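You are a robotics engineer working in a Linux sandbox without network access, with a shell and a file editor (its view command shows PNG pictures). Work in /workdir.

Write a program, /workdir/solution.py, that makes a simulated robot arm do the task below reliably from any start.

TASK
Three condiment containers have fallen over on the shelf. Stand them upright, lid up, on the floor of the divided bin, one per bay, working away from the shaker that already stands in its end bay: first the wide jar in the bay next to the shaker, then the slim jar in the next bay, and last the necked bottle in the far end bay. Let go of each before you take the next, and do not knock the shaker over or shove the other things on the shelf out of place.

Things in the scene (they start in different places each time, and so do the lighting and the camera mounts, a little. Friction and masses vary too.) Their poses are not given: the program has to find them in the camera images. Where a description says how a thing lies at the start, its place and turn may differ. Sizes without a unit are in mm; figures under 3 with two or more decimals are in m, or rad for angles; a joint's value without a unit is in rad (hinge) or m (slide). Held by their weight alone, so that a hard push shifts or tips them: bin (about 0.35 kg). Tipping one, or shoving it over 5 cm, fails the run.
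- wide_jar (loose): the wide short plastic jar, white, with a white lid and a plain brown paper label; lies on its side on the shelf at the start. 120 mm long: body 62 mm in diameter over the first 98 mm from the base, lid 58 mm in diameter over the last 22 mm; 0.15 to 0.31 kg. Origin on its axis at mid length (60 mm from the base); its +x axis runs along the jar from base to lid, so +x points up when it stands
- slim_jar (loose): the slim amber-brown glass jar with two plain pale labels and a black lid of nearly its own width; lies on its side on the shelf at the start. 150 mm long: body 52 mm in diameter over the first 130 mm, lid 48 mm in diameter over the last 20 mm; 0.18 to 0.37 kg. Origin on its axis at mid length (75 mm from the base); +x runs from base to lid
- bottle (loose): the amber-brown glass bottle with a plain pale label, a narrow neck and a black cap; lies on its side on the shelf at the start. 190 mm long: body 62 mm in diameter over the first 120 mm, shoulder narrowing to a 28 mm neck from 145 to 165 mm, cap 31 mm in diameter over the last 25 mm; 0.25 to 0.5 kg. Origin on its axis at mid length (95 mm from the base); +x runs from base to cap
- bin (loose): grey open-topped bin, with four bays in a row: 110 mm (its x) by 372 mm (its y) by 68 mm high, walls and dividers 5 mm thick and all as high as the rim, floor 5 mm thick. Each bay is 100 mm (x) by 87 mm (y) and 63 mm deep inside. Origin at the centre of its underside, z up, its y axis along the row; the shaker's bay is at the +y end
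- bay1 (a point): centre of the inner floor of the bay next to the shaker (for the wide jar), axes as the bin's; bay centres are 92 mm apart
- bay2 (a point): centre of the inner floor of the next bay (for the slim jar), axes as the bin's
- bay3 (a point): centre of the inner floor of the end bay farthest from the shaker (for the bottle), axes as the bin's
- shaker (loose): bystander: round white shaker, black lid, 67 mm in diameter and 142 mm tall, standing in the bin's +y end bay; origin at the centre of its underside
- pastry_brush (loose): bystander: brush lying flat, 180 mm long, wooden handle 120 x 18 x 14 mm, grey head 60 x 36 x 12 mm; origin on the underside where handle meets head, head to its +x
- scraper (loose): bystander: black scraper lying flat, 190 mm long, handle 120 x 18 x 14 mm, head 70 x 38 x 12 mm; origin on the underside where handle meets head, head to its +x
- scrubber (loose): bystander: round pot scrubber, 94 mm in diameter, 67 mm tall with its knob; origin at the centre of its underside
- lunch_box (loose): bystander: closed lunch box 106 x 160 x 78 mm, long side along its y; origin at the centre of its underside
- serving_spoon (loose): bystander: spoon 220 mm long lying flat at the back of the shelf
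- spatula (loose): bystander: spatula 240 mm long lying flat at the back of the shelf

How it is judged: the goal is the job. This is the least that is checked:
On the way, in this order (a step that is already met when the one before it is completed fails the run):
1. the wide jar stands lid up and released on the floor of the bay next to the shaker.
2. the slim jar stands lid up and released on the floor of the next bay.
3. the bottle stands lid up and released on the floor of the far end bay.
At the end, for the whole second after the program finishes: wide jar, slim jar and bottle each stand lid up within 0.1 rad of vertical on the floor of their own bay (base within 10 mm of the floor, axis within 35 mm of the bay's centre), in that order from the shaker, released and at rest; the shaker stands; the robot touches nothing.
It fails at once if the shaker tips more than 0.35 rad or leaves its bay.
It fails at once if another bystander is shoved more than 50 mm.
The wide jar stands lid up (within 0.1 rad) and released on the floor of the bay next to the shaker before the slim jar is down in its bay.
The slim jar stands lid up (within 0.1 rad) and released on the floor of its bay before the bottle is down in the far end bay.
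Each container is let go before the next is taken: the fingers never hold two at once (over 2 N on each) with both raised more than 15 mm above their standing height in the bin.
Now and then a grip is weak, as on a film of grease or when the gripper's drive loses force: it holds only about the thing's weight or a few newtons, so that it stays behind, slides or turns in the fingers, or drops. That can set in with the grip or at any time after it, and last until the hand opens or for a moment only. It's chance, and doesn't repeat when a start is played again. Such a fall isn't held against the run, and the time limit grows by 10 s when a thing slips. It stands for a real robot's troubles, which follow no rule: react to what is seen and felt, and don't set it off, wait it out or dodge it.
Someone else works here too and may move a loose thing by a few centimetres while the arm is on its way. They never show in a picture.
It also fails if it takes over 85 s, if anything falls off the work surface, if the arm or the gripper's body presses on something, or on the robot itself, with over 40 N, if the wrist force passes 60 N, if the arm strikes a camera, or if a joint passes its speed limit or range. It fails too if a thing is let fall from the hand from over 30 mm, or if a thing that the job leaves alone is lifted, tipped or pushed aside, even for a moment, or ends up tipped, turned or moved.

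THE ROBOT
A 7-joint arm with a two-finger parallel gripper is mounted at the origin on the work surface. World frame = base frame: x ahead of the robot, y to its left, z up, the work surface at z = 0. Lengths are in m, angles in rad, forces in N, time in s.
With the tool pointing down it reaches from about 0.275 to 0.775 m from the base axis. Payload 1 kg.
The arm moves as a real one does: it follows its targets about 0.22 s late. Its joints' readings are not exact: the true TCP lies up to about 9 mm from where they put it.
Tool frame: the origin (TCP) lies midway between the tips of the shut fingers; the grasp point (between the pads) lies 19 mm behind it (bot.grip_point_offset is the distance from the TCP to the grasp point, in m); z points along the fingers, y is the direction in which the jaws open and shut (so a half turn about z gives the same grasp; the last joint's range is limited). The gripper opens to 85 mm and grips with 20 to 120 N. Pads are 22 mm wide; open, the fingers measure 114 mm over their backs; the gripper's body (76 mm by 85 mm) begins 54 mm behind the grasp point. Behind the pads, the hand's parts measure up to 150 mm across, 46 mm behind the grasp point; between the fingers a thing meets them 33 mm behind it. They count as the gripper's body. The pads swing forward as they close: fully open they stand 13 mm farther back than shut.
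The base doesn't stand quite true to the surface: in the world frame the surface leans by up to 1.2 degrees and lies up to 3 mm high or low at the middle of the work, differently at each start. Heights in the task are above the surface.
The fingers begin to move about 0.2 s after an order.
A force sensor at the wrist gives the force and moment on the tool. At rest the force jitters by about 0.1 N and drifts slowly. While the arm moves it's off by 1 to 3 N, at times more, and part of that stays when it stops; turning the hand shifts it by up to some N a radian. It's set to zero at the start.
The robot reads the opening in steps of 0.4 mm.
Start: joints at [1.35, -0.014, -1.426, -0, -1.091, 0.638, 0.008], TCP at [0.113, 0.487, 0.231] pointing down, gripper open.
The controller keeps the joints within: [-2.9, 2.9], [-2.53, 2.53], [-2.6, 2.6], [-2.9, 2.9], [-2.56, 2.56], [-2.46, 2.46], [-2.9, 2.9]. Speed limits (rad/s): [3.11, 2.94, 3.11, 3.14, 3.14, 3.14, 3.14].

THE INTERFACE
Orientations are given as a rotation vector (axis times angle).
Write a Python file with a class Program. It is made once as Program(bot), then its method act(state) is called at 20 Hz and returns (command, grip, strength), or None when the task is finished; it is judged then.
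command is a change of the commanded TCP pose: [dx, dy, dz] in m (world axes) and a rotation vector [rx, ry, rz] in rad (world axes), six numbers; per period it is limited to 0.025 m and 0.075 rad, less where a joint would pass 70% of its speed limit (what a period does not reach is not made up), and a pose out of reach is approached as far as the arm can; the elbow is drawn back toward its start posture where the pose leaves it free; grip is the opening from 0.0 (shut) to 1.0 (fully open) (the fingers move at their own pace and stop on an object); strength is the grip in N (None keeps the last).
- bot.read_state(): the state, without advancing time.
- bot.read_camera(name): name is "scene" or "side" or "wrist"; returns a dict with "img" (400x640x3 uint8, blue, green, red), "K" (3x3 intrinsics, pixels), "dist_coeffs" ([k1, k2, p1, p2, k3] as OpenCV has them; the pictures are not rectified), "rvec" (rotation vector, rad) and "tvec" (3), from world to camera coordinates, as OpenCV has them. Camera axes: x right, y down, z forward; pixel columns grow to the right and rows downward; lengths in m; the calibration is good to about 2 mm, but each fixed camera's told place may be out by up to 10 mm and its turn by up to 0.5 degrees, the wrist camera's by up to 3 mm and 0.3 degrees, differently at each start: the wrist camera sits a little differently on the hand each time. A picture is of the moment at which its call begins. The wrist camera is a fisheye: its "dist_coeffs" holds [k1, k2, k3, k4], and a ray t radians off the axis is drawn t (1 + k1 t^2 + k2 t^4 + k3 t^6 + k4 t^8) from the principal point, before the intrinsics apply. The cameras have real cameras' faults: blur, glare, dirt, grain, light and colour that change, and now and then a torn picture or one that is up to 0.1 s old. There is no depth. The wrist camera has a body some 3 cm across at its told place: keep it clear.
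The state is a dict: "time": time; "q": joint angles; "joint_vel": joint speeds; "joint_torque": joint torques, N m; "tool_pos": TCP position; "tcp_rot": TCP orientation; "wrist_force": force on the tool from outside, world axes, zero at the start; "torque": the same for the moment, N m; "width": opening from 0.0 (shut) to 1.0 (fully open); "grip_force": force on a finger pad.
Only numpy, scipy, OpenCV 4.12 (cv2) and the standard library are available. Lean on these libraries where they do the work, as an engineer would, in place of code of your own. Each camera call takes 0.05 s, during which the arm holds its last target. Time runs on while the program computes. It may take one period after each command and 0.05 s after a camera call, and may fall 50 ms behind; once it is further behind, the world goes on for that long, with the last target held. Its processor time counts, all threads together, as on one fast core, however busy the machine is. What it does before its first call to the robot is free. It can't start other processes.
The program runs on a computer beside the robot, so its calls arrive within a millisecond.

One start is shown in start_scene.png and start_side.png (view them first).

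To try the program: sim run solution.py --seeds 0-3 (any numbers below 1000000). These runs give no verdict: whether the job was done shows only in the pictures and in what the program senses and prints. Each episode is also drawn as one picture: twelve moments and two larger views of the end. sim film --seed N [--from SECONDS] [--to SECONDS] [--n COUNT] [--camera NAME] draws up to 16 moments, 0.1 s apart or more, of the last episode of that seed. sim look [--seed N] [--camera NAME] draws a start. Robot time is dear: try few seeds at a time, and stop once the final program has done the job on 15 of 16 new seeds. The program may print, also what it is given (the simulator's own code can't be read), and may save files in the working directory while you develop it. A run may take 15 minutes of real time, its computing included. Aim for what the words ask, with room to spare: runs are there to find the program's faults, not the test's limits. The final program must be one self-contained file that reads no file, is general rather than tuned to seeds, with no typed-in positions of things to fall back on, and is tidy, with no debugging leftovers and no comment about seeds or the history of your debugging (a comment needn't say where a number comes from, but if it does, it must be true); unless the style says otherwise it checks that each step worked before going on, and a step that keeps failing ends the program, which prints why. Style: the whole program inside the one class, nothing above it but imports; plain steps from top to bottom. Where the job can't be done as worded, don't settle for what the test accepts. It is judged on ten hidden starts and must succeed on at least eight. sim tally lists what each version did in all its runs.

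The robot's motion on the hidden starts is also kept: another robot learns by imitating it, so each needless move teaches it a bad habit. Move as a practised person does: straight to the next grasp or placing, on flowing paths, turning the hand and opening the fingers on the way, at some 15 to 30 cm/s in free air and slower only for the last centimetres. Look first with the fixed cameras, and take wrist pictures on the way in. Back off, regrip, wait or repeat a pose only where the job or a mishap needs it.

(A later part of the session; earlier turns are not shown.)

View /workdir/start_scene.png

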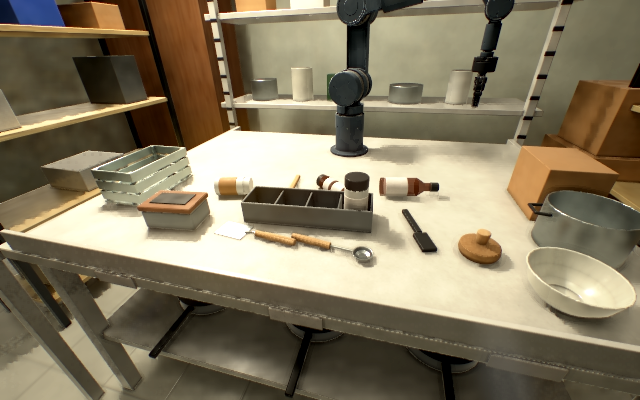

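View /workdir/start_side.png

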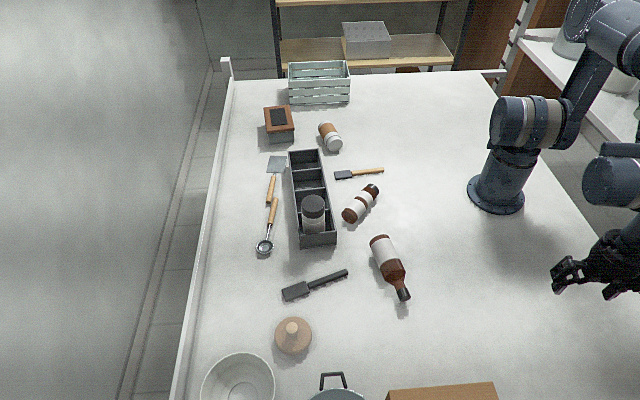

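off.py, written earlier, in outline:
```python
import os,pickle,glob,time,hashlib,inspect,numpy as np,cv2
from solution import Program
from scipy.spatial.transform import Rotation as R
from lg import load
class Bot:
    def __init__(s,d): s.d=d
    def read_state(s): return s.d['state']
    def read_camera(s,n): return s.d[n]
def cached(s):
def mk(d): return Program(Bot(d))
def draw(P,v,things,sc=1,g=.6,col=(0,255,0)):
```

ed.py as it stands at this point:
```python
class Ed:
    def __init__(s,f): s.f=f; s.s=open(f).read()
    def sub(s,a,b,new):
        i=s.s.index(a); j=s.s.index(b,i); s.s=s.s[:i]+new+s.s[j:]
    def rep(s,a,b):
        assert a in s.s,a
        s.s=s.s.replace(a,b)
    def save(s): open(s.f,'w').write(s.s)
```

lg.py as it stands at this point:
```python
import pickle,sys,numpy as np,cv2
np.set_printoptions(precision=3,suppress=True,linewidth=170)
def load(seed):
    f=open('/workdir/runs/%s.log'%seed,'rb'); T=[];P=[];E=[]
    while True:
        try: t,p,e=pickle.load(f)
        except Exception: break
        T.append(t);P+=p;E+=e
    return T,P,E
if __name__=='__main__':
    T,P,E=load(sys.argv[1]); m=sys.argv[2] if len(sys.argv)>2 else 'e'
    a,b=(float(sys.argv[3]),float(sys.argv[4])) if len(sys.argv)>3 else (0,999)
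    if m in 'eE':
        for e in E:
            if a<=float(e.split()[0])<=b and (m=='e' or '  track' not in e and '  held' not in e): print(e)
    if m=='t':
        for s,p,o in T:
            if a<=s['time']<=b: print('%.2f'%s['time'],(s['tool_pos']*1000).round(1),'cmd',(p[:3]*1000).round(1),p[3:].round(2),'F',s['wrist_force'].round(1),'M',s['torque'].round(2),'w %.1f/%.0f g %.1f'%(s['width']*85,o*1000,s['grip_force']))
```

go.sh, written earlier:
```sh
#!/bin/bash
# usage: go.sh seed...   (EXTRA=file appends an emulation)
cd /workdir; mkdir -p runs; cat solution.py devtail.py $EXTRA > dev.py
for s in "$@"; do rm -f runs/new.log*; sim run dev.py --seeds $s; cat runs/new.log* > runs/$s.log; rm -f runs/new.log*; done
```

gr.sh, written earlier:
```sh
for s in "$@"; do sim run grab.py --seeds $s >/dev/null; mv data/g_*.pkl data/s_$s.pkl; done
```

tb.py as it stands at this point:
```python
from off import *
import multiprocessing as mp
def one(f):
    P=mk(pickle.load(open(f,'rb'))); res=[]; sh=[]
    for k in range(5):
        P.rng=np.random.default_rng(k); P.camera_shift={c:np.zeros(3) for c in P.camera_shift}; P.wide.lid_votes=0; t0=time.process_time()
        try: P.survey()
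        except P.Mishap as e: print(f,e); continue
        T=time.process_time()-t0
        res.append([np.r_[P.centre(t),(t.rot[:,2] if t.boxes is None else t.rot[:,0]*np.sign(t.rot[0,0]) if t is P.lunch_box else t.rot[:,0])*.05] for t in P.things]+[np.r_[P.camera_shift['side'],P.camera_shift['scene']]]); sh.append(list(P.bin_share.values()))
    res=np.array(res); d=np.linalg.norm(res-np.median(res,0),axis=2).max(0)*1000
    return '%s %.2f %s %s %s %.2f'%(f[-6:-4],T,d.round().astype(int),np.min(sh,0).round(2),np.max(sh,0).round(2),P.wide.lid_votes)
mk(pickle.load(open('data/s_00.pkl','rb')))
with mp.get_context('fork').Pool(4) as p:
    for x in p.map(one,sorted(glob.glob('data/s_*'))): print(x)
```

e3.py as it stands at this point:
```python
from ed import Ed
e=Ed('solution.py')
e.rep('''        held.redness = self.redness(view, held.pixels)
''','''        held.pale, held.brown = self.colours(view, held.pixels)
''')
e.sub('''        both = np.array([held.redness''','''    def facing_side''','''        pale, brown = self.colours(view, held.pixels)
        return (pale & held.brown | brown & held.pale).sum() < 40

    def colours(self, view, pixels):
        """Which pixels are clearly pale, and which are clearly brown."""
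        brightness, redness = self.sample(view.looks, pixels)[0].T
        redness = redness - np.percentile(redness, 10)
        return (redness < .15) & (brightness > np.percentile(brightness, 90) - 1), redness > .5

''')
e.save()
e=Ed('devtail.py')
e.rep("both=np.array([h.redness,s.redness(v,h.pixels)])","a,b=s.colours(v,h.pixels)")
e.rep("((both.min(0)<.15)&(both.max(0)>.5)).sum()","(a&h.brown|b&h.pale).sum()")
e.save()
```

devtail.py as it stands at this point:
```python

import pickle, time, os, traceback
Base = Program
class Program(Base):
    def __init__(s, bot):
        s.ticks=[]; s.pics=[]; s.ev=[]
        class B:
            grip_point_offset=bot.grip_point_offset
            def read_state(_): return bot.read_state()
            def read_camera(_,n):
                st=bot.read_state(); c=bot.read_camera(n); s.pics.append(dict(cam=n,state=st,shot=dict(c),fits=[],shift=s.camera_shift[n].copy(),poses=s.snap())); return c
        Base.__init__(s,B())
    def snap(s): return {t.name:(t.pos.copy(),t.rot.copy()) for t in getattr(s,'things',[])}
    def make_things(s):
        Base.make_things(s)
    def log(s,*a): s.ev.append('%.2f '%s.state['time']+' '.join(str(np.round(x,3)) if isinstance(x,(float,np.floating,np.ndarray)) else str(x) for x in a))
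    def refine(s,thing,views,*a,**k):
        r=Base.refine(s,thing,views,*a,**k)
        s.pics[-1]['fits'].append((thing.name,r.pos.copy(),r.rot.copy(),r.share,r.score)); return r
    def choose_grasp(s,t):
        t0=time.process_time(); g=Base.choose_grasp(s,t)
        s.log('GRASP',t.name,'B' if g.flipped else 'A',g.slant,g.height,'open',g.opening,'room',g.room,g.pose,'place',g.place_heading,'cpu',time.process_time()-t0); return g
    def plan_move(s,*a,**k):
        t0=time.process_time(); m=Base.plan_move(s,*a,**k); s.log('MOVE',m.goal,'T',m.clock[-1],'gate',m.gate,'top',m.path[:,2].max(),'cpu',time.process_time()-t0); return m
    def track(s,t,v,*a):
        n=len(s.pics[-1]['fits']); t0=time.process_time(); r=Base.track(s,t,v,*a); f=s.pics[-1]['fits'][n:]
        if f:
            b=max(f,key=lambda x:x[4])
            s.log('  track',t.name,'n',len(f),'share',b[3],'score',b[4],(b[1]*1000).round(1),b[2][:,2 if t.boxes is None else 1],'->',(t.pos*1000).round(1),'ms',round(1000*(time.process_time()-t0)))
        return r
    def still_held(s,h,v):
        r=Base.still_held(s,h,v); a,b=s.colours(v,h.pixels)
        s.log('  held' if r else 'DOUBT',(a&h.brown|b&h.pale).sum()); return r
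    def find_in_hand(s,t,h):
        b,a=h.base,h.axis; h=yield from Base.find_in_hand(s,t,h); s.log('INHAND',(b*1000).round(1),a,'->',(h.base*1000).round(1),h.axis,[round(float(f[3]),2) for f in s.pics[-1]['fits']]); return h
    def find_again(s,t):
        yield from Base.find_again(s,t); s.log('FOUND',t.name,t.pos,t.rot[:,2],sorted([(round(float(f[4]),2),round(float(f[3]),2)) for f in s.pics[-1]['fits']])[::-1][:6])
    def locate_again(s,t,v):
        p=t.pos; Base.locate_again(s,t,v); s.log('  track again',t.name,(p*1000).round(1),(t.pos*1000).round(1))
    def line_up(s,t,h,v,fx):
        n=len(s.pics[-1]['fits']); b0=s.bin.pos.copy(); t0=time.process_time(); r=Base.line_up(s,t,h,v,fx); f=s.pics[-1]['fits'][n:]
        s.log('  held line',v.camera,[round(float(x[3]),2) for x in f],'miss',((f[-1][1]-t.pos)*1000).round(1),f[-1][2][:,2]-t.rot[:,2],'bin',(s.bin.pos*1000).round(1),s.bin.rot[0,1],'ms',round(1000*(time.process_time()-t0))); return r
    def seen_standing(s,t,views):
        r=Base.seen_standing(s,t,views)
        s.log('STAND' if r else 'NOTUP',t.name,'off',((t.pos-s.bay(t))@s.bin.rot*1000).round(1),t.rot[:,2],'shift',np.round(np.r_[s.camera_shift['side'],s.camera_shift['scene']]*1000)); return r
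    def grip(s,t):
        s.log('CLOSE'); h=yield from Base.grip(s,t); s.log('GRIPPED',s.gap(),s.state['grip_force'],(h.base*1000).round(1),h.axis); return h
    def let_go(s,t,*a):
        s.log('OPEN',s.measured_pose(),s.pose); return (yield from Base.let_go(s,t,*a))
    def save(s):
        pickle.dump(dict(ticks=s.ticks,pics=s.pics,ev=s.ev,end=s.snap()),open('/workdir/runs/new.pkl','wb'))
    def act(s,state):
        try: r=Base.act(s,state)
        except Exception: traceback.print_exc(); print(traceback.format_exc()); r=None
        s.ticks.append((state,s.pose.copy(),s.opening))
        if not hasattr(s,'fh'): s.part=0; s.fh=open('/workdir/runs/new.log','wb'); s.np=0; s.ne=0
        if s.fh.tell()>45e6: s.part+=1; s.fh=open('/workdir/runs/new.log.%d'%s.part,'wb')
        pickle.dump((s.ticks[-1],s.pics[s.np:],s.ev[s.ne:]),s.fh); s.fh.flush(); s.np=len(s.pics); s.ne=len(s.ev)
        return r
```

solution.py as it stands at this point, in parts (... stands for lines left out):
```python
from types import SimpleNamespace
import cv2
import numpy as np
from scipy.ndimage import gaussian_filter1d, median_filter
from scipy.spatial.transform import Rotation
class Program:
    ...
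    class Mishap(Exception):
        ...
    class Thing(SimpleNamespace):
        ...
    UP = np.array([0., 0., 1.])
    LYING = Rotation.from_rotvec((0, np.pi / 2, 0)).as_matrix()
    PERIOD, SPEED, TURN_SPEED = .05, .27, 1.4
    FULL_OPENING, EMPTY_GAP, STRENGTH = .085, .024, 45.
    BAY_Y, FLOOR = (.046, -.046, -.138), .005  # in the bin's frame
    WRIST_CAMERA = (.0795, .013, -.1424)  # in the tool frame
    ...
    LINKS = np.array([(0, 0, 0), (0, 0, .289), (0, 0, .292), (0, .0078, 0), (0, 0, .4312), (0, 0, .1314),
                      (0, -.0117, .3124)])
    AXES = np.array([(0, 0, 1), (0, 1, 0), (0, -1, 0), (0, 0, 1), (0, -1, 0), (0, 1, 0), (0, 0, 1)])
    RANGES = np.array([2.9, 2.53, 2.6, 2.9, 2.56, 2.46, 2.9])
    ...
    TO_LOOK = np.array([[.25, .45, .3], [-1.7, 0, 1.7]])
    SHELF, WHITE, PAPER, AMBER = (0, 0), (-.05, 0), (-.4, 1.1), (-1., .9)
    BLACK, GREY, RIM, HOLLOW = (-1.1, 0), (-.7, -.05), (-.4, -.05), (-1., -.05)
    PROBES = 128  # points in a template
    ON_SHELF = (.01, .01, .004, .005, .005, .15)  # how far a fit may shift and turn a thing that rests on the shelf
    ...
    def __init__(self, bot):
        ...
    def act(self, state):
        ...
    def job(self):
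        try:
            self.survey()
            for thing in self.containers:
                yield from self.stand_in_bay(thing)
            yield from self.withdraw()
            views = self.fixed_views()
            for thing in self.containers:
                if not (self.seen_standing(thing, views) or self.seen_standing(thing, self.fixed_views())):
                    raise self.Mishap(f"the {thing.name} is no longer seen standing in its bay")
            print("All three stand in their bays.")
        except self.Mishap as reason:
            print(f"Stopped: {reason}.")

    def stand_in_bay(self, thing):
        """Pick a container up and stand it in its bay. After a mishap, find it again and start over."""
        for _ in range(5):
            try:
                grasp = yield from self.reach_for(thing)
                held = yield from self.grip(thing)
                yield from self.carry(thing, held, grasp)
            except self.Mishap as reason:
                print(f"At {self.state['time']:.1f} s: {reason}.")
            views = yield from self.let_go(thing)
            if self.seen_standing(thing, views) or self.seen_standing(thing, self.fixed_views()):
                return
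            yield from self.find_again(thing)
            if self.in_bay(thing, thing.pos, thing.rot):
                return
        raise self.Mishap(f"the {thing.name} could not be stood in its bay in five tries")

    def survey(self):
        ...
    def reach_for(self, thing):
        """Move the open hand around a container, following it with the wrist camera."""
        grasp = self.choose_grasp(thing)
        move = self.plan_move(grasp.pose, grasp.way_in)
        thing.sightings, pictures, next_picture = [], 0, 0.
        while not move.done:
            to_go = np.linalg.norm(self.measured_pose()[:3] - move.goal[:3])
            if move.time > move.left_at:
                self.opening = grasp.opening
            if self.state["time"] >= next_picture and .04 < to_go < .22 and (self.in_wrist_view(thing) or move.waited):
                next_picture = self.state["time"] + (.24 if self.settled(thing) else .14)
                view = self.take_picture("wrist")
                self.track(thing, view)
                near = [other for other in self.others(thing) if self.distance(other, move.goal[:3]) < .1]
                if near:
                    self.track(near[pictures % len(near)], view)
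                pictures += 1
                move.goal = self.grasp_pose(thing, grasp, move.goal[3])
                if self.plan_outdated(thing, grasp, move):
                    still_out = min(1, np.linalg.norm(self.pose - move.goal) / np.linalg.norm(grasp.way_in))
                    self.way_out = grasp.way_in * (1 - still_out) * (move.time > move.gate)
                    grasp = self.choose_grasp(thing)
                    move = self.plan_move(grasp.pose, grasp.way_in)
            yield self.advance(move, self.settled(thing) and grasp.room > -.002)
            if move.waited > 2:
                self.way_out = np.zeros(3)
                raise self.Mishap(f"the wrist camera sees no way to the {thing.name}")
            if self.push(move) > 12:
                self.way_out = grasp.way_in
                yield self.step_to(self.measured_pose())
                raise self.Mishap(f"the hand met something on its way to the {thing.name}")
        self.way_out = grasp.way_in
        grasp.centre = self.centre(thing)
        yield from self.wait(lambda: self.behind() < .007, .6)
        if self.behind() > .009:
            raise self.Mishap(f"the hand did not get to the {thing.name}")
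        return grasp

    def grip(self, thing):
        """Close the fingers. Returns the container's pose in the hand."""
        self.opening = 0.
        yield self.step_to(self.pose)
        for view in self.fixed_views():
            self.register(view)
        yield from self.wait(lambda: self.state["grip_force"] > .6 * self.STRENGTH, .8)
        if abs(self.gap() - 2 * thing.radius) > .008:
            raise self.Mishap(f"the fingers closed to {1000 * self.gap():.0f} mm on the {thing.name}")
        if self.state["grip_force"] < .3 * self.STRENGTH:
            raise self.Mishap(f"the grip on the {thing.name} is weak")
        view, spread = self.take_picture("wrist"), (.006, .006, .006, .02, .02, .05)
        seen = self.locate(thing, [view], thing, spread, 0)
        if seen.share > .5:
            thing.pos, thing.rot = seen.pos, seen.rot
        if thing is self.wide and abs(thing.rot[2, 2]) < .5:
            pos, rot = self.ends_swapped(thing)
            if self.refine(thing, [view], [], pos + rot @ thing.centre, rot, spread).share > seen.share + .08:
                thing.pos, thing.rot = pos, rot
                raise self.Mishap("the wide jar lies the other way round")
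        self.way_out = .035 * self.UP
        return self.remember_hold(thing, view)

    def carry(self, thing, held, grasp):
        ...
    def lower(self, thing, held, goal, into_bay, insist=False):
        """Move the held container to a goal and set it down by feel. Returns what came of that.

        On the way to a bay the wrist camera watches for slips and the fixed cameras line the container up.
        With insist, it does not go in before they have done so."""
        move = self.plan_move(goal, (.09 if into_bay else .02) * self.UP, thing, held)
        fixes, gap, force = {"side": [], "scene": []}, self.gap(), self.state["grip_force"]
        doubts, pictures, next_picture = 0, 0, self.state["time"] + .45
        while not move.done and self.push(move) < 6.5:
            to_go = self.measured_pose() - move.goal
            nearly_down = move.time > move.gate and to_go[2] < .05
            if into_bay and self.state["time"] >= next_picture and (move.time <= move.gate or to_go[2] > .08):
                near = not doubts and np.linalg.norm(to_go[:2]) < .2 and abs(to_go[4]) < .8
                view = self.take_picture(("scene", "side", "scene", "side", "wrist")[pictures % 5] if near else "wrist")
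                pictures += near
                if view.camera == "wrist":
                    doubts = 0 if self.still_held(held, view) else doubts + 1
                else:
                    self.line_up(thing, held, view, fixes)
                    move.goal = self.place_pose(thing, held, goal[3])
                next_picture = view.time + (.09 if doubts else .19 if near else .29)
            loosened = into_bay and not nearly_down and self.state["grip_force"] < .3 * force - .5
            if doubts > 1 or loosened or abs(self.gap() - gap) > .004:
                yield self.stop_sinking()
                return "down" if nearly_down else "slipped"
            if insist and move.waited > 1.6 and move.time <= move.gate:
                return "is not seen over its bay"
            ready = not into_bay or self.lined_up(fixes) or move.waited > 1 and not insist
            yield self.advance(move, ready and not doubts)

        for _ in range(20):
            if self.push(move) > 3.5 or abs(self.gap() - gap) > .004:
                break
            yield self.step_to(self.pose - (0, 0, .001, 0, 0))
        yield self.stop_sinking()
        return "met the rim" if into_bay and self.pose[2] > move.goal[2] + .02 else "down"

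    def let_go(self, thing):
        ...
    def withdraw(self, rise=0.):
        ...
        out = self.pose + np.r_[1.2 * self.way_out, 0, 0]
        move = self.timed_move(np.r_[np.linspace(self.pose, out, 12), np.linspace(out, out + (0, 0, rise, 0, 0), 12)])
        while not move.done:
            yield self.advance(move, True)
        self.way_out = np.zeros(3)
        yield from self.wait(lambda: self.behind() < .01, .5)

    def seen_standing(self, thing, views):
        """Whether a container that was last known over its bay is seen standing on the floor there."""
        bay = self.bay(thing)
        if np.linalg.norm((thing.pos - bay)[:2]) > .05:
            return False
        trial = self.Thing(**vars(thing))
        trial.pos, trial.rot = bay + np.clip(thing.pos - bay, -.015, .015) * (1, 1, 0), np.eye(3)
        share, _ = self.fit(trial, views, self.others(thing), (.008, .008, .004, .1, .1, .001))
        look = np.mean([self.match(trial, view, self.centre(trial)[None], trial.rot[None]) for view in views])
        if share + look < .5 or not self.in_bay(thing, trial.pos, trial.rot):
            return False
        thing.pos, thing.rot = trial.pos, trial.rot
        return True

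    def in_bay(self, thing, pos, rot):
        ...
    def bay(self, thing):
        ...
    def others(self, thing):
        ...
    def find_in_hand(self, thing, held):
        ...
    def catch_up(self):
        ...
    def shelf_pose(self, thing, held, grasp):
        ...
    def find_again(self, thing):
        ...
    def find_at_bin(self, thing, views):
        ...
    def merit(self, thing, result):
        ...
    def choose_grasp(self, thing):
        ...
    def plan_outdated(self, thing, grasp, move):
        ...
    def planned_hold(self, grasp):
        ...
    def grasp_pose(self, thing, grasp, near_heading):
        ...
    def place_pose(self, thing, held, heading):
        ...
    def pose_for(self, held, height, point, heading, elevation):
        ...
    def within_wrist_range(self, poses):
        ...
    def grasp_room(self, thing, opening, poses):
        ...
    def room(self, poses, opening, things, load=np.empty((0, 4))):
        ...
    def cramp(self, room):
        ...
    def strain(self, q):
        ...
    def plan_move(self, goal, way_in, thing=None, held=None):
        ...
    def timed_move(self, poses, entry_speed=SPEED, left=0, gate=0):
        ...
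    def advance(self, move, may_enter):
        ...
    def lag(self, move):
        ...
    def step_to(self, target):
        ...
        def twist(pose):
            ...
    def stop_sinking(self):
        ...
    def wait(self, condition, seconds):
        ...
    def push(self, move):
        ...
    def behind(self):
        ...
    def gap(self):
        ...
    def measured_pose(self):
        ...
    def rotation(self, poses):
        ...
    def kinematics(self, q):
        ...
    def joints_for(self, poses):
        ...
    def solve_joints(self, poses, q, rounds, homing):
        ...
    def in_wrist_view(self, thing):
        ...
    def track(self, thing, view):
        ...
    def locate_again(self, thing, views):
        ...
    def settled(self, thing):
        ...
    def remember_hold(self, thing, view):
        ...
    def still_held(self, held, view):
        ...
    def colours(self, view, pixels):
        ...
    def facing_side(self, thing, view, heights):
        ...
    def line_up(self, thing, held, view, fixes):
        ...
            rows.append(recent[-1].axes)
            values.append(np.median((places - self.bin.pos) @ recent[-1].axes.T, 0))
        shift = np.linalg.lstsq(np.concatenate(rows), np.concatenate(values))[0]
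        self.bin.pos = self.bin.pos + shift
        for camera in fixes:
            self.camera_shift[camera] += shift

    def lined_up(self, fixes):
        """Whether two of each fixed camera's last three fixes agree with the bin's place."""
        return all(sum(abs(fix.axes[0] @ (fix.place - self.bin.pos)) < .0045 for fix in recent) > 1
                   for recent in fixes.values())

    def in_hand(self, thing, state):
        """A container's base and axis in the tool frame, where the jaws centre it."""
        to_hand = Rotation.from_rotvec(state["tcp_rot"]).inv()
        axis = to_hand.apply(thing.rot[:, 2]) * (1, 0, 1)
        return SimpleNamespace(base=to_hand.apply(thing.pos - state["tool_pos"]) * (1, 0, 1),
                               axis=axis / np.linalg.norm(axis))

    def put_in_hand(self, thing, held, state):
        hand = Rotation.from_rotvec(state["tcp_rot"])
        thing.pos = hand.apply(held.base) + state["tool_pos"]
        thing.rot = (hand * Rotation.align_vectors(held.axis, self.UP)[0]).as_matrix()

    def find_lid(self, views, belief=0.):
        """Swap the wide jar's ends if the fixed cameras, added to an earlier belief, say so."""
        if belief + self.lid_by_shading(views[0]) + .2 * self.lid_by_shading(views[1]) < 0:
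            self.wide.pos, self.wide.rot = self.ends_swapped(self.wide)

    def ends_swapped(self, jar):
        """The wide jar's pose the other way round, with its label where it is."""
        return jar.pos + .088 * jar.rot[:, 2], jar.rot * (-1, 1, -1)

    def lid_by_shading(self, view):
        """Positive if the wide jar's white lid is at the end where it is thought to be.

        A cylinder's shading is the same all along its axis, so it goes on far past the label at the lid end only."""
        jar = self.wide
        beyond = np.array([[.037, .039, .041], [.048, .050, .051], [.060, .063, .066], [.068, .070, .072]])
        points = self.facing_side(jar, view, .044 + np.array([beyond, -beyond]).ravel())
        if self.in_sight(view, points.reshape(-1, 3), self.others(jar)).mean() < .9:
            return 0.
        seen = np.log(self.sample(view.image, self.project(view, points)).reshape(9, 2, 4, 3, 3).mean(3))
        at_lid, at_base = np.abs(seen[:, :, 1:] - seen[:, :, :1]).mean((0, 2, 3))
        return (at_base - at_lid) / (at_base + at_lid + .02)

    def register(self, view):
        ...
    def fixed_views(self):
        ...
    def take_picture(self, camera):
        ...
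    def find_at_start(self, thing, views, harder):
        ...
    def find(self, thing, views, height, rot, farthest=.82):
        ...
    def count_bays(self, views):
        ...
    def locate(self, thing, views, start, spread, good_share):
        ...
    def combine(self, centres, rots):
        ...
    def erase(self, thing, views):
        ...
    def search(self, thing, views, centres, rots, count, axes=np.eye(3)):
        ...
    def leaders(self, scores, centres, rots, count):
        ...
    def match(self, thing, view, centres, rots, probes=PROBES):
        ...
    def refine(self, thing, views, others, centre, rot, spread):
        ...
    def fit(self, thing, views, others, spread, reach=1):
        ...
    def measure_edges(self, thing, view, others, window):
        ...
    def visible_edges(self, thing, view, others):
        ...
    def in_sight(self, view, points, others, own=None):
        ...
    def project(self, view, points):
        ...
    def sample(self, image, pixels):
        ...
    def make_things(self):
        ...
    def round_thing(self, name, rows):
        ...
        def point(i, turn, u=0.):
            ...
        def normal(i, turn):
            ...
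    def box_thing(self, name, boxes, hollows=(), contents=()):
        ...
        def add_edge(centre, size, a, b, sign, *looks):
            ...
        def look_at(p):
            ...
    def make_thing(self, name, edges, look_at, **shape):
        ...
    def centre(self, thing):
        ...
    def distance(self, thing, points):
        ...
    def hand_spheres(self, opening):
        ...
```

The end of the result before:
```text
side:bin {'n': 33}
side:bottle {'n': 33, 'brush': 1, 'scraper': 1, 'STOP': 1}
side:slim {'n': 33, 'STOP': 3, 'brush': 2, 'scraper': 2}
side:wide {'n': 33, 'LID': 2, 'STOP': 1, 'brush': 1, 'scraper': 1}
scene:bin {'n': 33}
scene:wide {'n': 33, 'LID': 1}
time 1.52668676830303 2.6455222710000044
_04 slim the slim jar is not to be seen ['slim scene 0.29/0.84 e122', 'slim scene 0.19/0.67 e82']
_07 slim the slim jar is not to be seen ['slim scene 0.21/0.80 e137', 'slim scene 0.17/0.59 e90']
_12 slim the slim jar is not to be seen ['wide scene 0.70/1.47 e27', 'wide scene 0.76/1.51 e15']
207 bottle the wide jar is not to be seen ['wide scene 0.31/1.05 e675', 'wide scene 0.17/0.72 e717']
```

```bash
cd /workdir && export OMP_NUM_THREADS=1 OPENBLAS_NUM_THREADS=1 && bash gr.sh 300 301 302 303 304 305 306 307 308 309 310 311 312 313 314 315 316 317 318 319; cat > lid3.py <<'E'
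from off import *
import multiprocessing as mp
def one(f):
    P=mk(pickle.load(open(f,'rb')))
    try: P.survey()
    except P.Mishap as e: return f+str(e),None
    j=P.wide; V=P.fixed_views(); s=f[-7:-4]+' y %.2f az %.1f'%(P.centre(j)[1],np.arctan2(j.rot[1,2],j.rot[0,2])); sp=(.006,.006,.004,.005,.005,.08); ims=[]; keep=j.pos,j.rot
    for v in V:
        j.pos,j.rot=keep; a=P.refine(j,[v],P.others(j),P.centre(j),j.rot,sp); pos,rot=P.ends_swapped(j); b=P.refine(j,[v],P.others(j),pos+rot@j.centre,rot,sp)
        s+=' | shade %+.2f share %+.2f look %+.2f'%(P.lid_by_shading(v),a.share-b.share,a.score-a.share-b.score+b.share)
        j.pos,j.rot=a.pos,a.rot; s+=' own %+.2f'%P.lid_by_shading(v); j.pos,j.rot=keep
        u=np.int32(P.project(v,P.centre(j))); im=cv2.resize(np.uint8(np.clip(v.image[u[1]-26:u[1]+26,u[0]-30:u[0]+30]*200/np.percentile(v.image[u[1]-26:u[1]+26,u[0]-30:u[0]+30],90),0,255)),None,fx=2.2,fy=2.2,interpolation=cv2.INTER_CUBIC)
        q=(P.project(v,j.pos+.14*j.rot[:,2])-u+(30,26))*2.2; cv2.circle(im,tuple(np.int32(q)),3,(0,0,255),-1); ims.append(im)
    im=np.hstack(ims); cv2.putText(im,f[-7:-4],(2,14),0,.5,(255,0,0),2)
    return s,im
mk(pickle.load(open('data/s_00.pkl','rb')))
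with mp.get_context('fork').Pool(4) as p: r=p.map(one,sorted(glob.glob('data/s_*')))
for s,_ in r: print(s)
ims=[i for _,i in r if i is not None]
while len(ims)%7: ims.append(ims[0]*0)
cv2.imwrite('m.png',np.vstack([np.hstack(ims[i:i+7]) for i in range(0,len(ims),7)]))
E
python lid3.py
```

View /workdir/m.png

```text
_00 y -0.34 az 0.8 | shade +0.18 share +0.00 look -0.05 own +0.16 | shade +0.51 share -0.03 look +0.08 own +0.49
_01 y 0.31 az 0.8 | shade +0.72 share +0.08 look -0.02 own +0.72 | shade +0.77 share +0.06 look +0.02 own +0.81
_02 y 0.03 az 1.6 | shade +0.76 share -0.04 look +0.04 own +0.76 | shade +0.00 share +0.21 look -0.17 own +0.00
_03 y 0.30 az -2.1 | shade +0.33 share +0.26 look +0.01 own +0.41 | shade -0.48 share +0.25 look +0.00 own +0.76
_04 y 0.27 az -1.3 | shade +0.53 share +0.27 look -0.05 own +0.54 | shade +0.65 share +0.15 look +0.02 own +0.72
_05 y 0.36 az 2.1 | shade +0.66 share +0.04 look +0.00 own +0.68 | shade +0.15 share +0.16 look +0.03 own +0.53
_06 y -0.36 az -2.9 | shade +0.74 share +0.08 look -0.01 own +0.74 | shade +0.52 share +0.06 look +0.11 own +0.41
_07 y -0.03 az -2.5 | shade +0.68 share +0.27 look +0.02 own +0.68 | shade +0.00 share +0.02 look -0.03 own +0.00
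_08 y 0.31 az 2.0 | shade +0.75 share +0.12 look -0.01 own +0.74 | shade +0.76 share +0.23 look -0.07 own +0.79
_09 y -0.32 az 1.2 | shade +0.24 share +0.04 look -0.06 own +0.29 | shade +0.64 share -0.01 look -0.10 own +0.66
_10 y 0.37 az 2.5 | shade +0.73 share +0.16 look -0.05 own +0.73 | shade +0.15 share +0.23 look +0.03 own +0.36
_11 y -0.37 az -1.7 | shade +0.57 share +0.14 look +0.03 own +0.55 | shade +0.04 share +0.25 look +0.04 own +0.31
_12 y 0.36 az -2.8 | shade +0.77 share +0.19 look -0.06 own +0.77 | shade +0.65 share +0.24 look +0.12 own +0.84
_13 y -0.07 az -1.9 | shade +0.38 share +0.25 look +0.01 own +0.42 | shade +0.65 share +0.18 look +0.12 own +0.66
_14 y 0.28 az 1.3 | shade +0.79 share -0.05 look -0.05 own +0.78 | shade +0.30 share +0.10 look -0.05 own +0.66
_15 y 0.32 az -1.5 | shade +0.86 share +0.26 look +0.00 own +0.87 | shade +0.31 share +0.03 look +0.00 own +0.49
_16 y 0.29 az -2.2 | shade +0.81 share +0.30 look +0.03 own +0.81 | shade +0.44 share +0.17 look +0.01 own +0.69
_17 y -0.04 az 2.3 | shade +0.39 share +0.02 look -0.02 own +0.38 | shade +0.00 share +0.00 look +0.04 own +0.00
_18 y 0.36 az -1.9 | shade +0.79 share +0.24 look +0.03 own +0.80 | shade +0.83 share +0.07 look +0.13 own +0.00
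_19 y -0.34 az 2.6 | shade +0.61 share +0.12 look +0.00 own +0.60 | shade +0.34 share +0.17 look -0.02 own +0.63
_20 y -0.33 az 2.0 | shade +0.60 share +0.04 look +0.00 own +0.61 | shade +0.61 share +0.15 look +0.05 own +0.83
202 y -0.26 az 1.4 | shade -0.13 share -0.14 look +0.05 own -0.07 | shade +0.73 share -0.23 look -0.20 own +0.59
205 y 0.08 az -2.4 | shade +0.72 share +0.22 look +0.02 own +0.73 | shade +0.00 share +0.18 look -0.08 own +0.00
207 y -0.28 az -2.7 | shade +0.64 share +0.21 look -0.06 own +0.65 | shade -0.62 share +0.18 look +0.05 own -0.58
_21 y -0.37 az -2.4 | shade +0.48 share +0.23 look -0.03 own +0.46 | shade -0.60 share +0.21 look +0.03 own -0.55
_22 y -0.33 az 1.2 | shade +0.45 share -0.01 look -0.07 own +0.46 | shade +0.43 share -0.02 look -0.11 own +0.59
_23 y -0.35 az 2.6 | shade +0.55 share +0.16 look +0.02 own +0.56 | shade +0.28 share +0.17 look +0.09 own +0.67
_24 y -0.06 az 2.7 | shade +0.57 share +0.18 look -0.02 own +0.56 | shade +0.00 share +0.17 look +0.04 own +0.00
_25 y 0.35 az -1.4 | shade +0.86 share +0.27 look +0.00 own +0.86 | shade +0.15 share +0.02 look -0.01 own +0.64
_26 y -0.29 az 2.4 | shade +0.66 share -0.01 look -0.01 own +0.64 | shade +0.44 share +0.06 look +0.05 own +0.67
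_27 y -0.28 az 1.6 | shade +0.30 share +0.00 look +0.03 own +0.28 | shade +0.06 share -0.15 look +0.02 own +0.00
_28 y 0.03 az -1.5 | shade +0.84 share +0.23 look +0.02 own +0.84 | shade +0.00 share +0.11 look +0.07 own +0.00
_29 y 0.36 az -2.4 | shade +0.43 share +0.28 look +0.02 own +0.53 | shade +0.05 share +0.16 look -0.02 own +0.52
300 y -0.03 az 2.7 | shade +0.45 share +0.06 look +0.07 own +0.45 | shade +0.00 share +0.13 look +0.05 own +0.00
301 y -0.26 az -2.8 | shade +0.80 share +0.18 look +0.06 own +0.80 | shade +0.00 share -0.03 look +0.02 own +0.00
302 y 0.35 az -1.2 | shade +0.77 share +0.18 look -0.04 own +0.76 | shade +0.49 share +0.06 look -0.07 own +0.64
303 y 0.34 az 1.9 | shade +0.30 share +0.08 look -0.01 own +0.32 | shade +0.83 share +0.27 look -0.01 own +0.83
304 y 0.26 az 0.7 | shade +0.65 share +0.06 look +0.02 own +0.64 | shade +0.57 share -0.08 look -0.10 own +0.52
305 y -0.34 az -3.0 | shade +0.75 share +0.11 look +0.03 own +0.76 | shade +0.36 share +0.16 look +0.09 own +0.21
306 y -0.29 az -1.2 | shade +0.35 share +0.21 look +0.01 own +0.32 | shade -0.23 share +0.05 look +0.01 own +0.68
307 y -0.04 az -1.5 | shade +0.60 share +0.20 look -0.02 own +0.66 | shade +0.00 share +0.06 look +0.02 own +0.00
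308 y 0.01 az 2.7 | shade +0.58 share +0.11 look -0.01 own +0.58 | shade +0.00 share -0.07 look +0.05 own +0.00
309 y 0.03 az -2.0 | shade +0.66 share +0.24 look -0.00 own +0.68 | shade +0.00 share -0.02 look -0.07 own +0.00
310 y 0.28 az -3.1 | shade +0.57 share +0.07 look -0.04 own +0.57 | shade +0.53 share +0.10 look +0.04 own +0.52
311 y -0.36 az 3.1 | shade +0.73 share +0.14 look +0.05 own +0.72 | shade +0.28 share +0.09 look +0.13 own +0.27
312 y 0.38 az 2.5 | shade +0.48 share +0.09 look -0.05 own +0.48 | shade +0.09 share +0.17 look +0.04 own +0.15
313 y 0.03 az 1.9 | shade +0.56 share +0.11 look -0.09 own +0.58 | shade +0.00 share +0.23 look -0.06 own +0.00
314 y -0.03 az -2.3 | shade +0.57 share +0.28 look -0.01 own +0.55 | shade +0.01 share +0.07 look +0.21 own +0.35
315 y -0.34 az -1.9 | shade +0.60 share +0.16 look +0.05 own +0.60 | shade +0.02 share +0.12 look +0.05 own +0.37
316 y -0.39 az -1.4 | shade +0.63 share +0.18 look +0.05 own +0.66 | shade +0.00 share +0.31 look -0.12 own +0.00
317 y -0.32 az 1.3 | shade +0.56 share -0.04 look -0.06 own +0.54 | shade +0.51 share -0.04 look -0.10 own +0.50
318 y 0.06 az -2.4 | shade +0.62 share +0.28 look +0.00 own +0.61 | shade +0.00 share +0.11 look +0.15 own +0.00
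319 y 0.35 az -1.1 | shade +0.60 share +0.17 look -0.07 own +0.60 | shade +0.57 share +0.05 look -0.01 own +0.57
```

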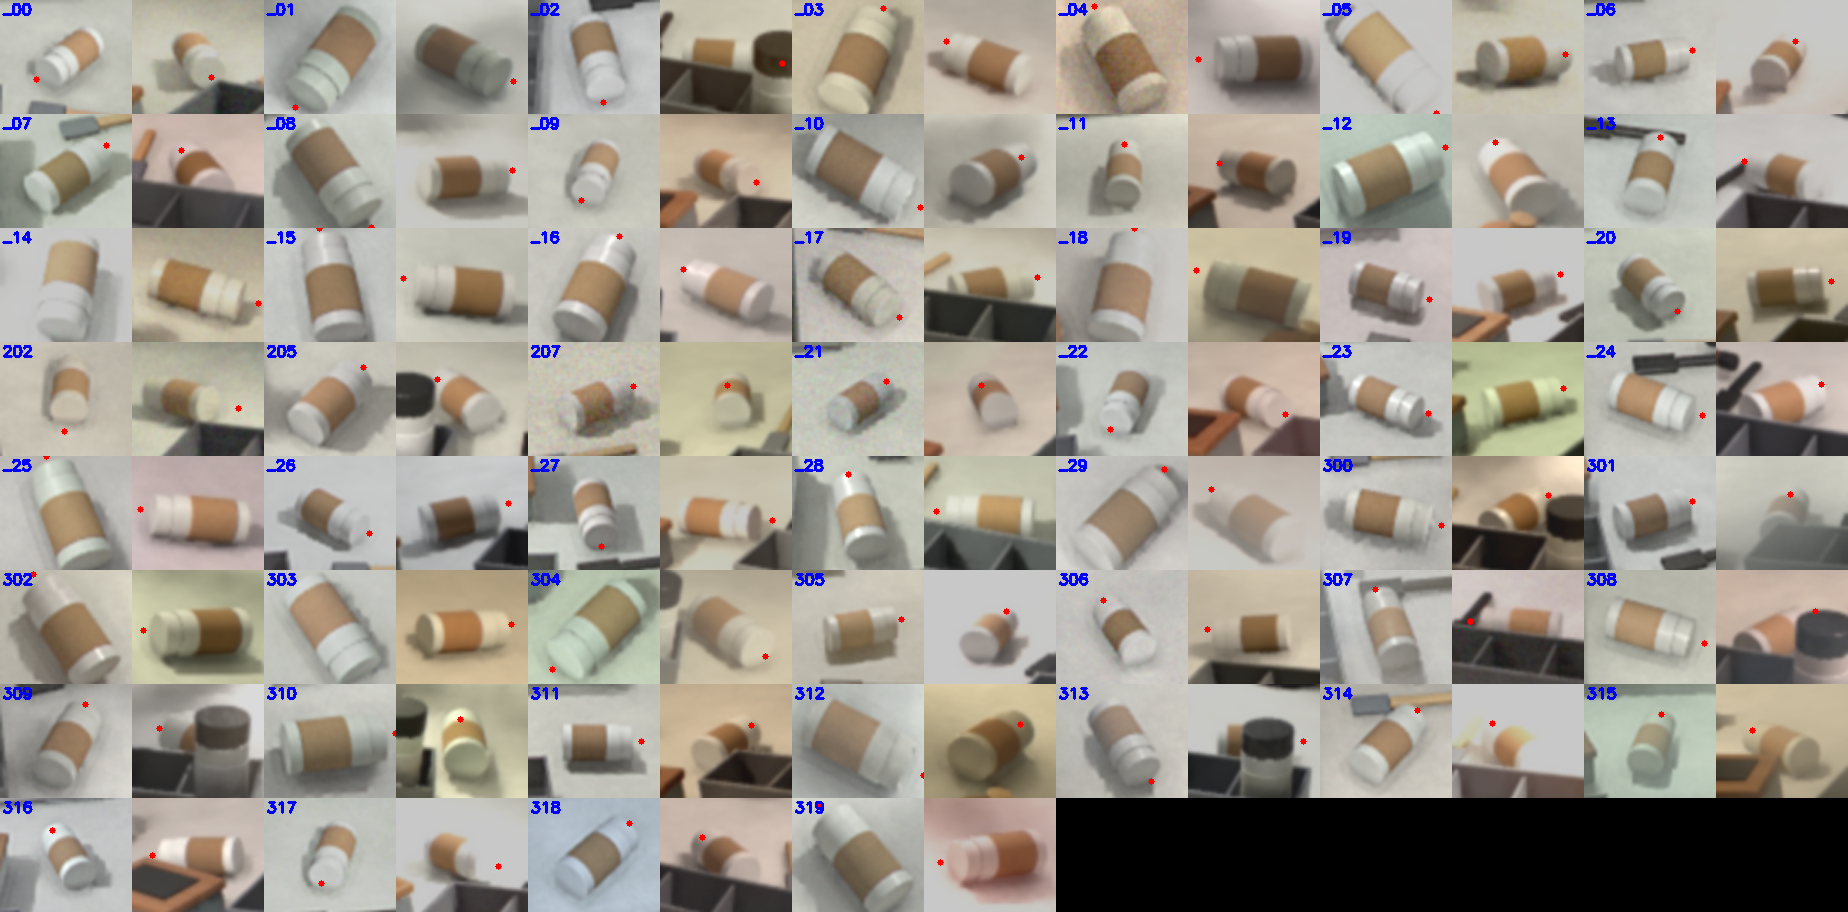

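```bash
cd /workdir && export OMP_NUM_THREADS=1 OPENBLAS_NUM_THREADS=1 && cat > e18.py <<'E'
from ed import Ed
e=Ed('solution.py')
e.sub('''    def find_lid''','''    def lid_by_shading''','''    def find_lid(self, views, belief=0.):
        """Swap the wide jar's ends if its shading and its edges, added to an earlier belief, say so."""
        shading = self.lid_by_shading(views[0]) + .2 * self.lid_by_shading(views[1])
        if belief + shading + 1.5 * self.lid_by_edges(views) < 0:
            self.wide.pos, self.wide.rot = self.ends_swapped()

    def ends_swapped(self):
        """The wide jar's pose the other way round, with its label where it is."""
        return self.wide.pos + .088 * self.wide.rot[:, 2], self.wide.rot * (-1, 1, -1)

    def lid_by_edges(self, views):
        """How much more of the wide jar's edges is found as it is thought to lie than the other way round."""
        jar, spread = self.wide, (.006, .006, .006, .02, .02, .05)
        as_thought, swapped = (self.refine(jar, views, self.others(jar), pos + rot @ jar.centre, rot, spread).share
                               for pos, rot in ((jar.pos, jar.rot), self.ends_swapped()))
        return as_thought - swapped

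''')
e.sub('''        view, spread = self.take_picture("wrist")''','''        self.way_out = .035''','''        view = self.take_picture("wrist")
        seen = self.locate(thing, [view], thing, (.006, .006, .006, .02, .02, .05), 0)
        if seen.share > .5:
            thing.pos, thing.rot = seen.pos, seen.rot
        if thing is self.wide and abs(thing.rot[2, 2]) < .5 and self.lid_by_edges([view]) < -.08:
            thing.pos, thing.rot = self.ends_swapped()
            raise self.Mishap("the wide jar lies the other way round")
''')
e.sub('''            if insist and move.waited''','''            yield self.advance(move, ready''','''            lined_up = self.cameras_lined_up(fixes)
            if insist and not lined_up and move.waited > 1.6 and move.time <= move.gate:
                return "is not seen over its bay"
            ready = not into_bay or lined_up == 2 or move.waited > .9 and (lined_up or not insist)
''')
e.rep('With insist, it does not go in before they have done so.','With insist, it does not go in before at least one of them has done so.')
e.sub('''    def lined_up(self''','''    def in_hand''','''    def cameras_lined_up(self, fixes):
        """How many cameras have two fixes among their last three that agree with the bin's place."""
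        return sum(sum(abs(fix.axes[0] @ (fix.place - self.bin.pos)) < .0045 for fix in recent) > 1
                   for recent in fixes.values())

''')
e.rep('''                yield from self.carry(thing, held, grasp)
            except self.Mishap as reason:
                print(f"At {self.state['time']:.1f} s: {reason}.")
            views = yield from self.let_go(thing)
            if self.seen_standing(thing, views) or self.seen_standing(thing, self.fixed_views()):
''','''                yield from self.carry(thing, held, grasp)
                set_down = True
            except self.Mishap as reason:
                print(f"At {self.state['time']:.1f} s: {reason}.")
                set_down = False
            views = yield from self.let_go(thing)
            if self.seen_standing(thing, views, set_down) or self.seen_standing(thing, self.fixed_views(), set_down):
''')
e.rep('''not (self.seen_standing(thing, views) or self.seen_standing(thing, self.fixed_views())):''','''not (self.seen_standing(thing, views, True) or self.seen_standing(thing, self.fixed_views(), True)):''')
e.rep('''    def seen_standing(self, thing, views):
        """Whether a container that was last known over its bay is seen standing on the floor there."""''','''    def seen_standing(self, thing, views, set_down):
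        """Whether a container last known over its bay is seen standing there. One that fell needs a clearer sight."""''')
e.rep('if share + look < .5 or','if share + look < (.38 if set_down else .5) or')
e.save()
e=Ed('devtail.py')
e.rep('def seen_standing(s,t,views):','def seen_standing(s,t,views,*a):'); e.rep('Base.seen_standing(s,t,views)','Base.seen_standing(s,t,views,*a)'); e.save()
E
python e18.py; awk 'length>120{print FNR": "length}' solution.py; cp m.png m_old.png; python lid3.py | awk '{print $1,$5}' | tr '\n' ' '; ./go.sh 205 207; for s in 205 207; do python lg.py $s e | grep -E "held line|OPEN|STAND|NOTUP|GRIPPED|GRASP" | cut -c1-150; done
```

```text
seed 205: ran (33.49 s, 0.74 s of it while the program computed)
  peaks (forces smoothed over 0.04 s; joint_speed as a share of its limit): {'wrist_N': 15.32, 'joint_speed': 0.5}; upsets: ['wide_jar was moved 21 mm at 2.6 s']
  printed:
    All three stand in their bays.
seed 205 drawn, picture: /workdir/pics/film_106_205.png
1 run
seed 207: ran (34.26 s, 3.16 s of it while the program computed)
  peaks (forces smoothed over 0.04 s; joint_speed as a share of its limit): {'wrist_N': 24.53, 'joint_speed': 0.52}; upsets: ['wide_jar was moved 16 mm at 6.1 s']
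  printed:
    All three stand in their bays.
seed 207 drawn, picture: /workdir/pics/film_107_207.png
1 run
0.00 GRASP wide jar B 0.45 0.086 open 0.085 room 0.034 [ 0.435  0.066  0.014  0.727 -0.45 ] place -2.224 cpu 0.02
4.89 GRIPPED 0.06 46.193 [80.1 -0.  15.8] [-0.898  0.    -0.44 ]
7.14   held line scene [0.68, 0.89] miss [-2.9  8.9  0.1] [-0.001 -0.003  0.001] bin [649.3 -95.    1.6] 0.053 ms 20
7.34   held line side [0.52, 0.77] miss [ 2.6  3.8 -3.9] [-0.002  0.001 -0.001] bin [648.2 -95.5   2.6] 0.053 ms 16
7.54   held line scene [0.68, 0.66] miss [-2.4  3.7  1.4] [ 0.001  0.    -0.   ] bin [ 6.475e+02 -1.003e+02  2.000e-01] 0.053 ms 32
7.74   held line side [0.47, 0.65] miss [ 2.6  1.3 -1.5] [ 0.    -0.001  0.001] bin [ 646.4 -100.7    0.8] 0.051 ms 16
8.14   held line scene [0.67, 0.81] miss [-0.6 -0.9  1.4] [-0.     0.001 -0.   ] bin [ 6.464e+02 -1.008e+02  5.000e-01] 0.052 ms 28
8.34   held line side [0.58, 0.56, 0.54, 0.53] miss [5.8 3.6 2.3] [-0.089 -0.002  0.   ] bin [ 6.449e+02 -1.013e+02 -2.000e-01] 0.051 ms 64
8.54   held line scene [0.67, 0.69] miss [-0.4 -1.6  0.9] [ 0.002  0.001 -0.   ] bin [ 644.9 -100.7   -0. ] 0.052 ms 28
8.74   held line side [0.68, 0.58, 0.59, 0.58] miss [1.9 2.7 0.2] [-0.002  0.002 -0.   ] bin [ 643.5 -101.2   -0.9] 0.052 ms 56
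10.44 OPEN [ 0.658 -0.037  0.085 -2.224  1.115] [ 0.659 -0.039  0.085 -2.224  1.115]
10.74 STAND wide jar off [-0.6  0.8  1. ] [ 0.014 -0.013  1.   ] shift [-4. -8.  2.  3. -3. -6.]
10.74 GRASP slim jar B 0.55 0.1 open 0.08 room 0.032 [ 0.445  0.357  0.01   1.904 -0.55 ] place -1.624 cpu 0.044
16.49 GRIPPED 0.05 46.297 [86.8 -0.  31.9] [-0.851 -0.    -0.524]
19.64   held line scene [0.7, 0.93] miss [-1.  -2.3  2.9] [ 0.    -0.006  0.002] bin [ 643.8 -100.1   -2.4] 0.053 ms 20
19.84   held line side [0.56, 0.52, 0.22, 0.2] miss [-70.8  68.1   0.1] [0.025 0.014 0.   ] bin [ 643.5 -100.2   -2.5] 0.056 ms 44
20.04   held line scene [0.69, 0.74] miss [-0.9 -2.5  1.5] [ 0.002 -0.009  0.002] bin [643.6 -99.2  -3.2] 0.055 ms 20
20.24   held line side [0.61, 0.37, 0.11, 0.2] miss [ 60.  -68.9   0.8] [-0.029 -0.011  0.   ] bin [643.9 -99.1  -3.1] 0.054 ms 40
20.64   held line scene [0.65, 0.76] miss [ 0.7 -1.9  0.6] [ 0.005 -0.013  0.   ] bin [644.  -97.8  -2.5] 0.053 ms 20
20.84   held line side [0.58, 0.41, 0.13, 0.21] miss [ 32.1 -46.6  -1.1] [-0.     0.001 -0.   ] bin [643.2 -98.2  -3.2] 0.057 ms 40
22.44 OPEN [ 0.641 -0.125  0.095 -1.623  1.019] [ 0.642 -0.126  0.096 -1.624  1.019]
22.74 STAND slim jar off [-0.4  1.   1.2] [ 0.001 -0.026  1.   ] shift [-3. -3.  2.  3.  0. -8.]
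22.74 GRASP bottle B 0.55 0.104 open 0.085 room 0.029 [ 0.437 -0.279  0.005 -1.104 -0.549] place -1.926 cpu 0.044
26.39 GRIPPED 0.06 47.347 [89.7 -0.  35.1] [-0.849 -0.    -0.528]
28.04   held line scene [0.72, 0.73] miss [-0.6  3.4 -3.6] [ 0.004 -0.02   0.012] bin [643.5 -99.7  -1.5] 0.054 ms 24
28.24   held line side [0.6, 0.49, 0.32, 0.37] miss [ 11.6 -20.7   1. ] [-0.074  0.003  0.   ] bin [ 641.6 -101.    -1.4] 0.055 ms 56
28.44   held line scene [0.71, 0.68] miss [1.  2.  1.9] [ 0.003 -0.018  0.003] bin [ 641.5 -102.1   -1.9] 0.054 ms 16
28.64   held line side [0.58, 0.62] miss [ 2.9  0.3 -0.6] [-0.009 -0.002  0.   ] bin [ 639.7 -103.3   -3. ] 0.057 ms 24
29.04   held line scene [0.69, 0.68] miss [ 2.1 -0.1  2.1] [ 0.002 -0.017 -0.   ] bin [ 639.7 -103.3   -3.1] 0.055 ms 20
30.49 OPEN [ 0.638 -0.224  0.099 -1.925  1.014] [ 0.638 -0.225  0.1   -1.926  1.015]
30.79 STAND bottle off [1.2 0.9 1.1] [-0.028 -0.03   0.999] shift [-7. -6.  4. -0. -5. -7.]
32.09 STAND wide jar off [2.9 1.5 1.7] [-0.019 -0.026  0.999] shift [-7. -6.  4. -0. -5. -7.]
32.09 STAND slim jar off [2.7 2.7 1.5] [-0.045 -0.02   0.999] shift [-7. -6.  4. -0. -5. -7.]
32.09 STAND bottle off [1.8 4.2 1.3] [-0.005 -0.018  1.   ] shift [-7. -6.  4. -0. -5. -7.]
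0.00 GRASP wide jar B 0.65 0.086 open 0.085 room 0.034 [ 0.417 -0.291  0.017  0.449 -0.65 ] place -1.552 cpu 0.016
8.56 GRIPPED 0.06 48.135 [70.3 -0.  32.6] [-0.789 -0.    -0.614]
11.11   held line scene [0.71, 0.26, 0.62, 0.62] miss [-9.1 16.5 -1.8] [0.141 0.059 0.003] bin [711.4  33.1   2.8] -0.012 ms 40
11.31   held line side [0.54, 0.66] miss [ 1.6  0.5 -0.4] [ 0.003 -0.002  0.001] bin [710.5  32.7   2.6] -0.016 ms 16
11.51   held line scene [0.72, 0.63] miss [-2.5  8.1 -0.3] [ 0.001 -0.009  0.002] bin [710.5  24.2  -0.9] -0.011 ms 20
11.71   held line side [0.67, 0.62] miss [ 5.3 -0.5  0.5] [ 0.002 -0.     0.   ] bin [710.1  24.   -1.2] -0.017 ms 16
12.11   held line scene [0.7, 0.65] miss [ 0.8  2.  -1.9] [ 0.001 -0.01   0.   ] bin [710.1  22.7  -2. ] -0.013 ms 20
12.31   held line side [0.63, 0.73] miss [ 5.1  0.1 -0.1] [-0.003 -0.003 -0.   ] bin [705.3  21.5  -2.6] -0.021 ms 16
12.51   held line scene [0.7, 0.61] miss [ 0.6  0.6 -1.2] [ 0.    -0.008 -0.   ] bin [705.3  21.5  -2.7] -0.015 ms 20
14.01 OPEN [ 0.704  0.085  0.083 -1.551  0.91 ] [ 0.704  0.085  0.084 -1.552  0.91 ]
14.31 STAND wide jar off [-0.5 -2.   1.5] [ 0.004 -0.012  1.   ] shift [ -3. -16.   2.   7. -10.  -7.]
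14.31 GRASP slim jar B 0.45 0.09 open 0.08 room 0.028 [ 0.444  0.033  0.011 -0.393 -0.45 ] place -2.157 cpu 0.024
18.11 GRIPPED 0.05 46.988 [82.4 -0.  20.3] [-0.905 -0.    -0.426]
19.76   held line scene [0.71, 0.76] miss [ 0.3 -4.9 -0.7] [ 0.002 -0.005  0.006] bin [704.5  23.8  -2.6] -0.011 ms 16
19.96   held line side [0.62, 0.53, 0.37, 0.57] miss [13.9  1.9  1.8] [-0.148 -0.042  0.006] bin [699.   21.9  -4.9] -0.02 ms 40
20.16   held line scene [0.71, 0.68] miss [-0.7 -3.3  0.3] [ 0.004 -0.012  0.006] bin [699.1  24.4  -3.9] -0.014 ms 20
20.36   held line side [0.62, 0.63] miss [-4.6 -1.6  1.9] [ 0.002 -0.004  0.001] bin [703.6  26.   -2.2] -0.021 ms 16
20.76   held line scene [0.69, 0.76] miss [-0.5 -1.9  1.6] [ 0.005 -0.015  0.001] bin [703.7  26.9  -2.2] -0.015 ms 20
20.96   held line side [0.59, 0.67] miss [-1.  -1.5  1.5] [-0.001 -0.002  0.   ] bin [703.6  27.   -3.9] -0.021 ms 20
21.16   held line scene [0.67, 0.79] miss [ 0.2 -1.1 -0.1] [ 0.003 -0.006  0.   ] bin [703.5  28.   -3.8] -0.015 ms 20
22.66 OPEN [ 0.713 -0.003  0.089 -2.157  1.132] [ 0.713 -0.004  0.09  -2.157  1.131]
22.96 STAND slim jar off [-0.5  0.   3.5] [-0.01  -0.017  1.   ] shift [-6. -7.  4.  4. -4. -9.]
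22.96 GRASP bottle B 0.55 0.104 open 0.085 room 0.027 [ 0.539  0.291  0.011 -1.676 -0.55 ] place -1.555 cpu 0.024
26.96 GRIPPED 0.06 47.615 [90.9 -0.  38.2] [-0.853 -0.    -0.523]
28.91   held line scene [0.7, 0.66] miss [-2.2  2.  -1.2] [ 0.004 -0.004  0.002] bin [703.8  26.8  -3.5] -0.012 ms 32
29.11   held line side [0.69, 0.6] miss [-1.  -0.9 -0.2] [ 0.003  0.005 -0.001] bin [704.2  26.9  -3.5] -0.018 ms 36
29.31   held line scene [0.71, 0.73] miss [-2.3 -1.2 -1.2] [ 0.005 -0.008  0.001] bin [704.2  27.3  -3.2] -0.014 ms 27
29.51   held line side [0.67, 0.62] miss [ 0.4 -1.2  0.5] [-0.003  0.003 -0.   ] bin [703.9  27.2  -3.5] -0.017 ms 24
29.91   held line scene [0.67, 0.7] miss [-0.3 -1.1 -0.4] [ 0.005 -0.009 -0.   ] bin [703.9  26.9  -3.7] -0.013 ms 24
31.26 OPEN [ 0.706 -0.096  0.108 -1.555  1.02 ] [ 0.705 -0.096  0.108 -1.555  1.021]
31.56 STAND bottle off [ 3.3 -0.   1.3] [-0.015 -0.012  1.   ] shift [-5. -8.  7.  5. -5. -9.]
32.86 STAND wide jar off [ 1.8 -5.7  0.1] [0.001 0.017 1.   ] shift [-5. -8.  7.  5. -5. -9.]
32.86 STAND slim jar off [2.1 0.8 2.9] [-0.016 -0.015  1.   ] shift [-5. -8.  7.  5. -5. -9.]
32.86 STAND bottle off [ 4.2 -0.9  1.1] [-0.005 -0.009  1.   ] shift [-5. -8.  7.  5. -5. -9.]
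multiprocessing.pool.RemoteTraceback: 
"""
Traceback (most recent call last):
  File "/workdir/lid3.py", line 9, in one
    j.pos,j.rot=keep; a=P.refine(j,[v],P.others(j),P.centre(j),j.rot,sp); pos,rot=P.ends_swapped(j); b=P.refine(j,[v],P.others(j),pos+rot@j.centre,rot,sp)
                                                                                  ~~~~~~~~~~~~~~^^^
TypeError: Program.ends_swapped() takes 1 positional argument but 2 were given
"""

The above exception was the direct cause of the following exception:

Traceback (most recent call last):
  File "/workdir/lid3.py", line 17, in <module>
    with mp.get_context('fork').Pool(4) as p: r=p.map(one,sorted(glob.glob('data/s_*')))
                                                ~~~~~^^^^^^^^^^^^^^^^^^^^^^^^^^^^^^^^^^^
TypeError: Program.ends_swapped() takes 1 positional argument but 2 were given
```

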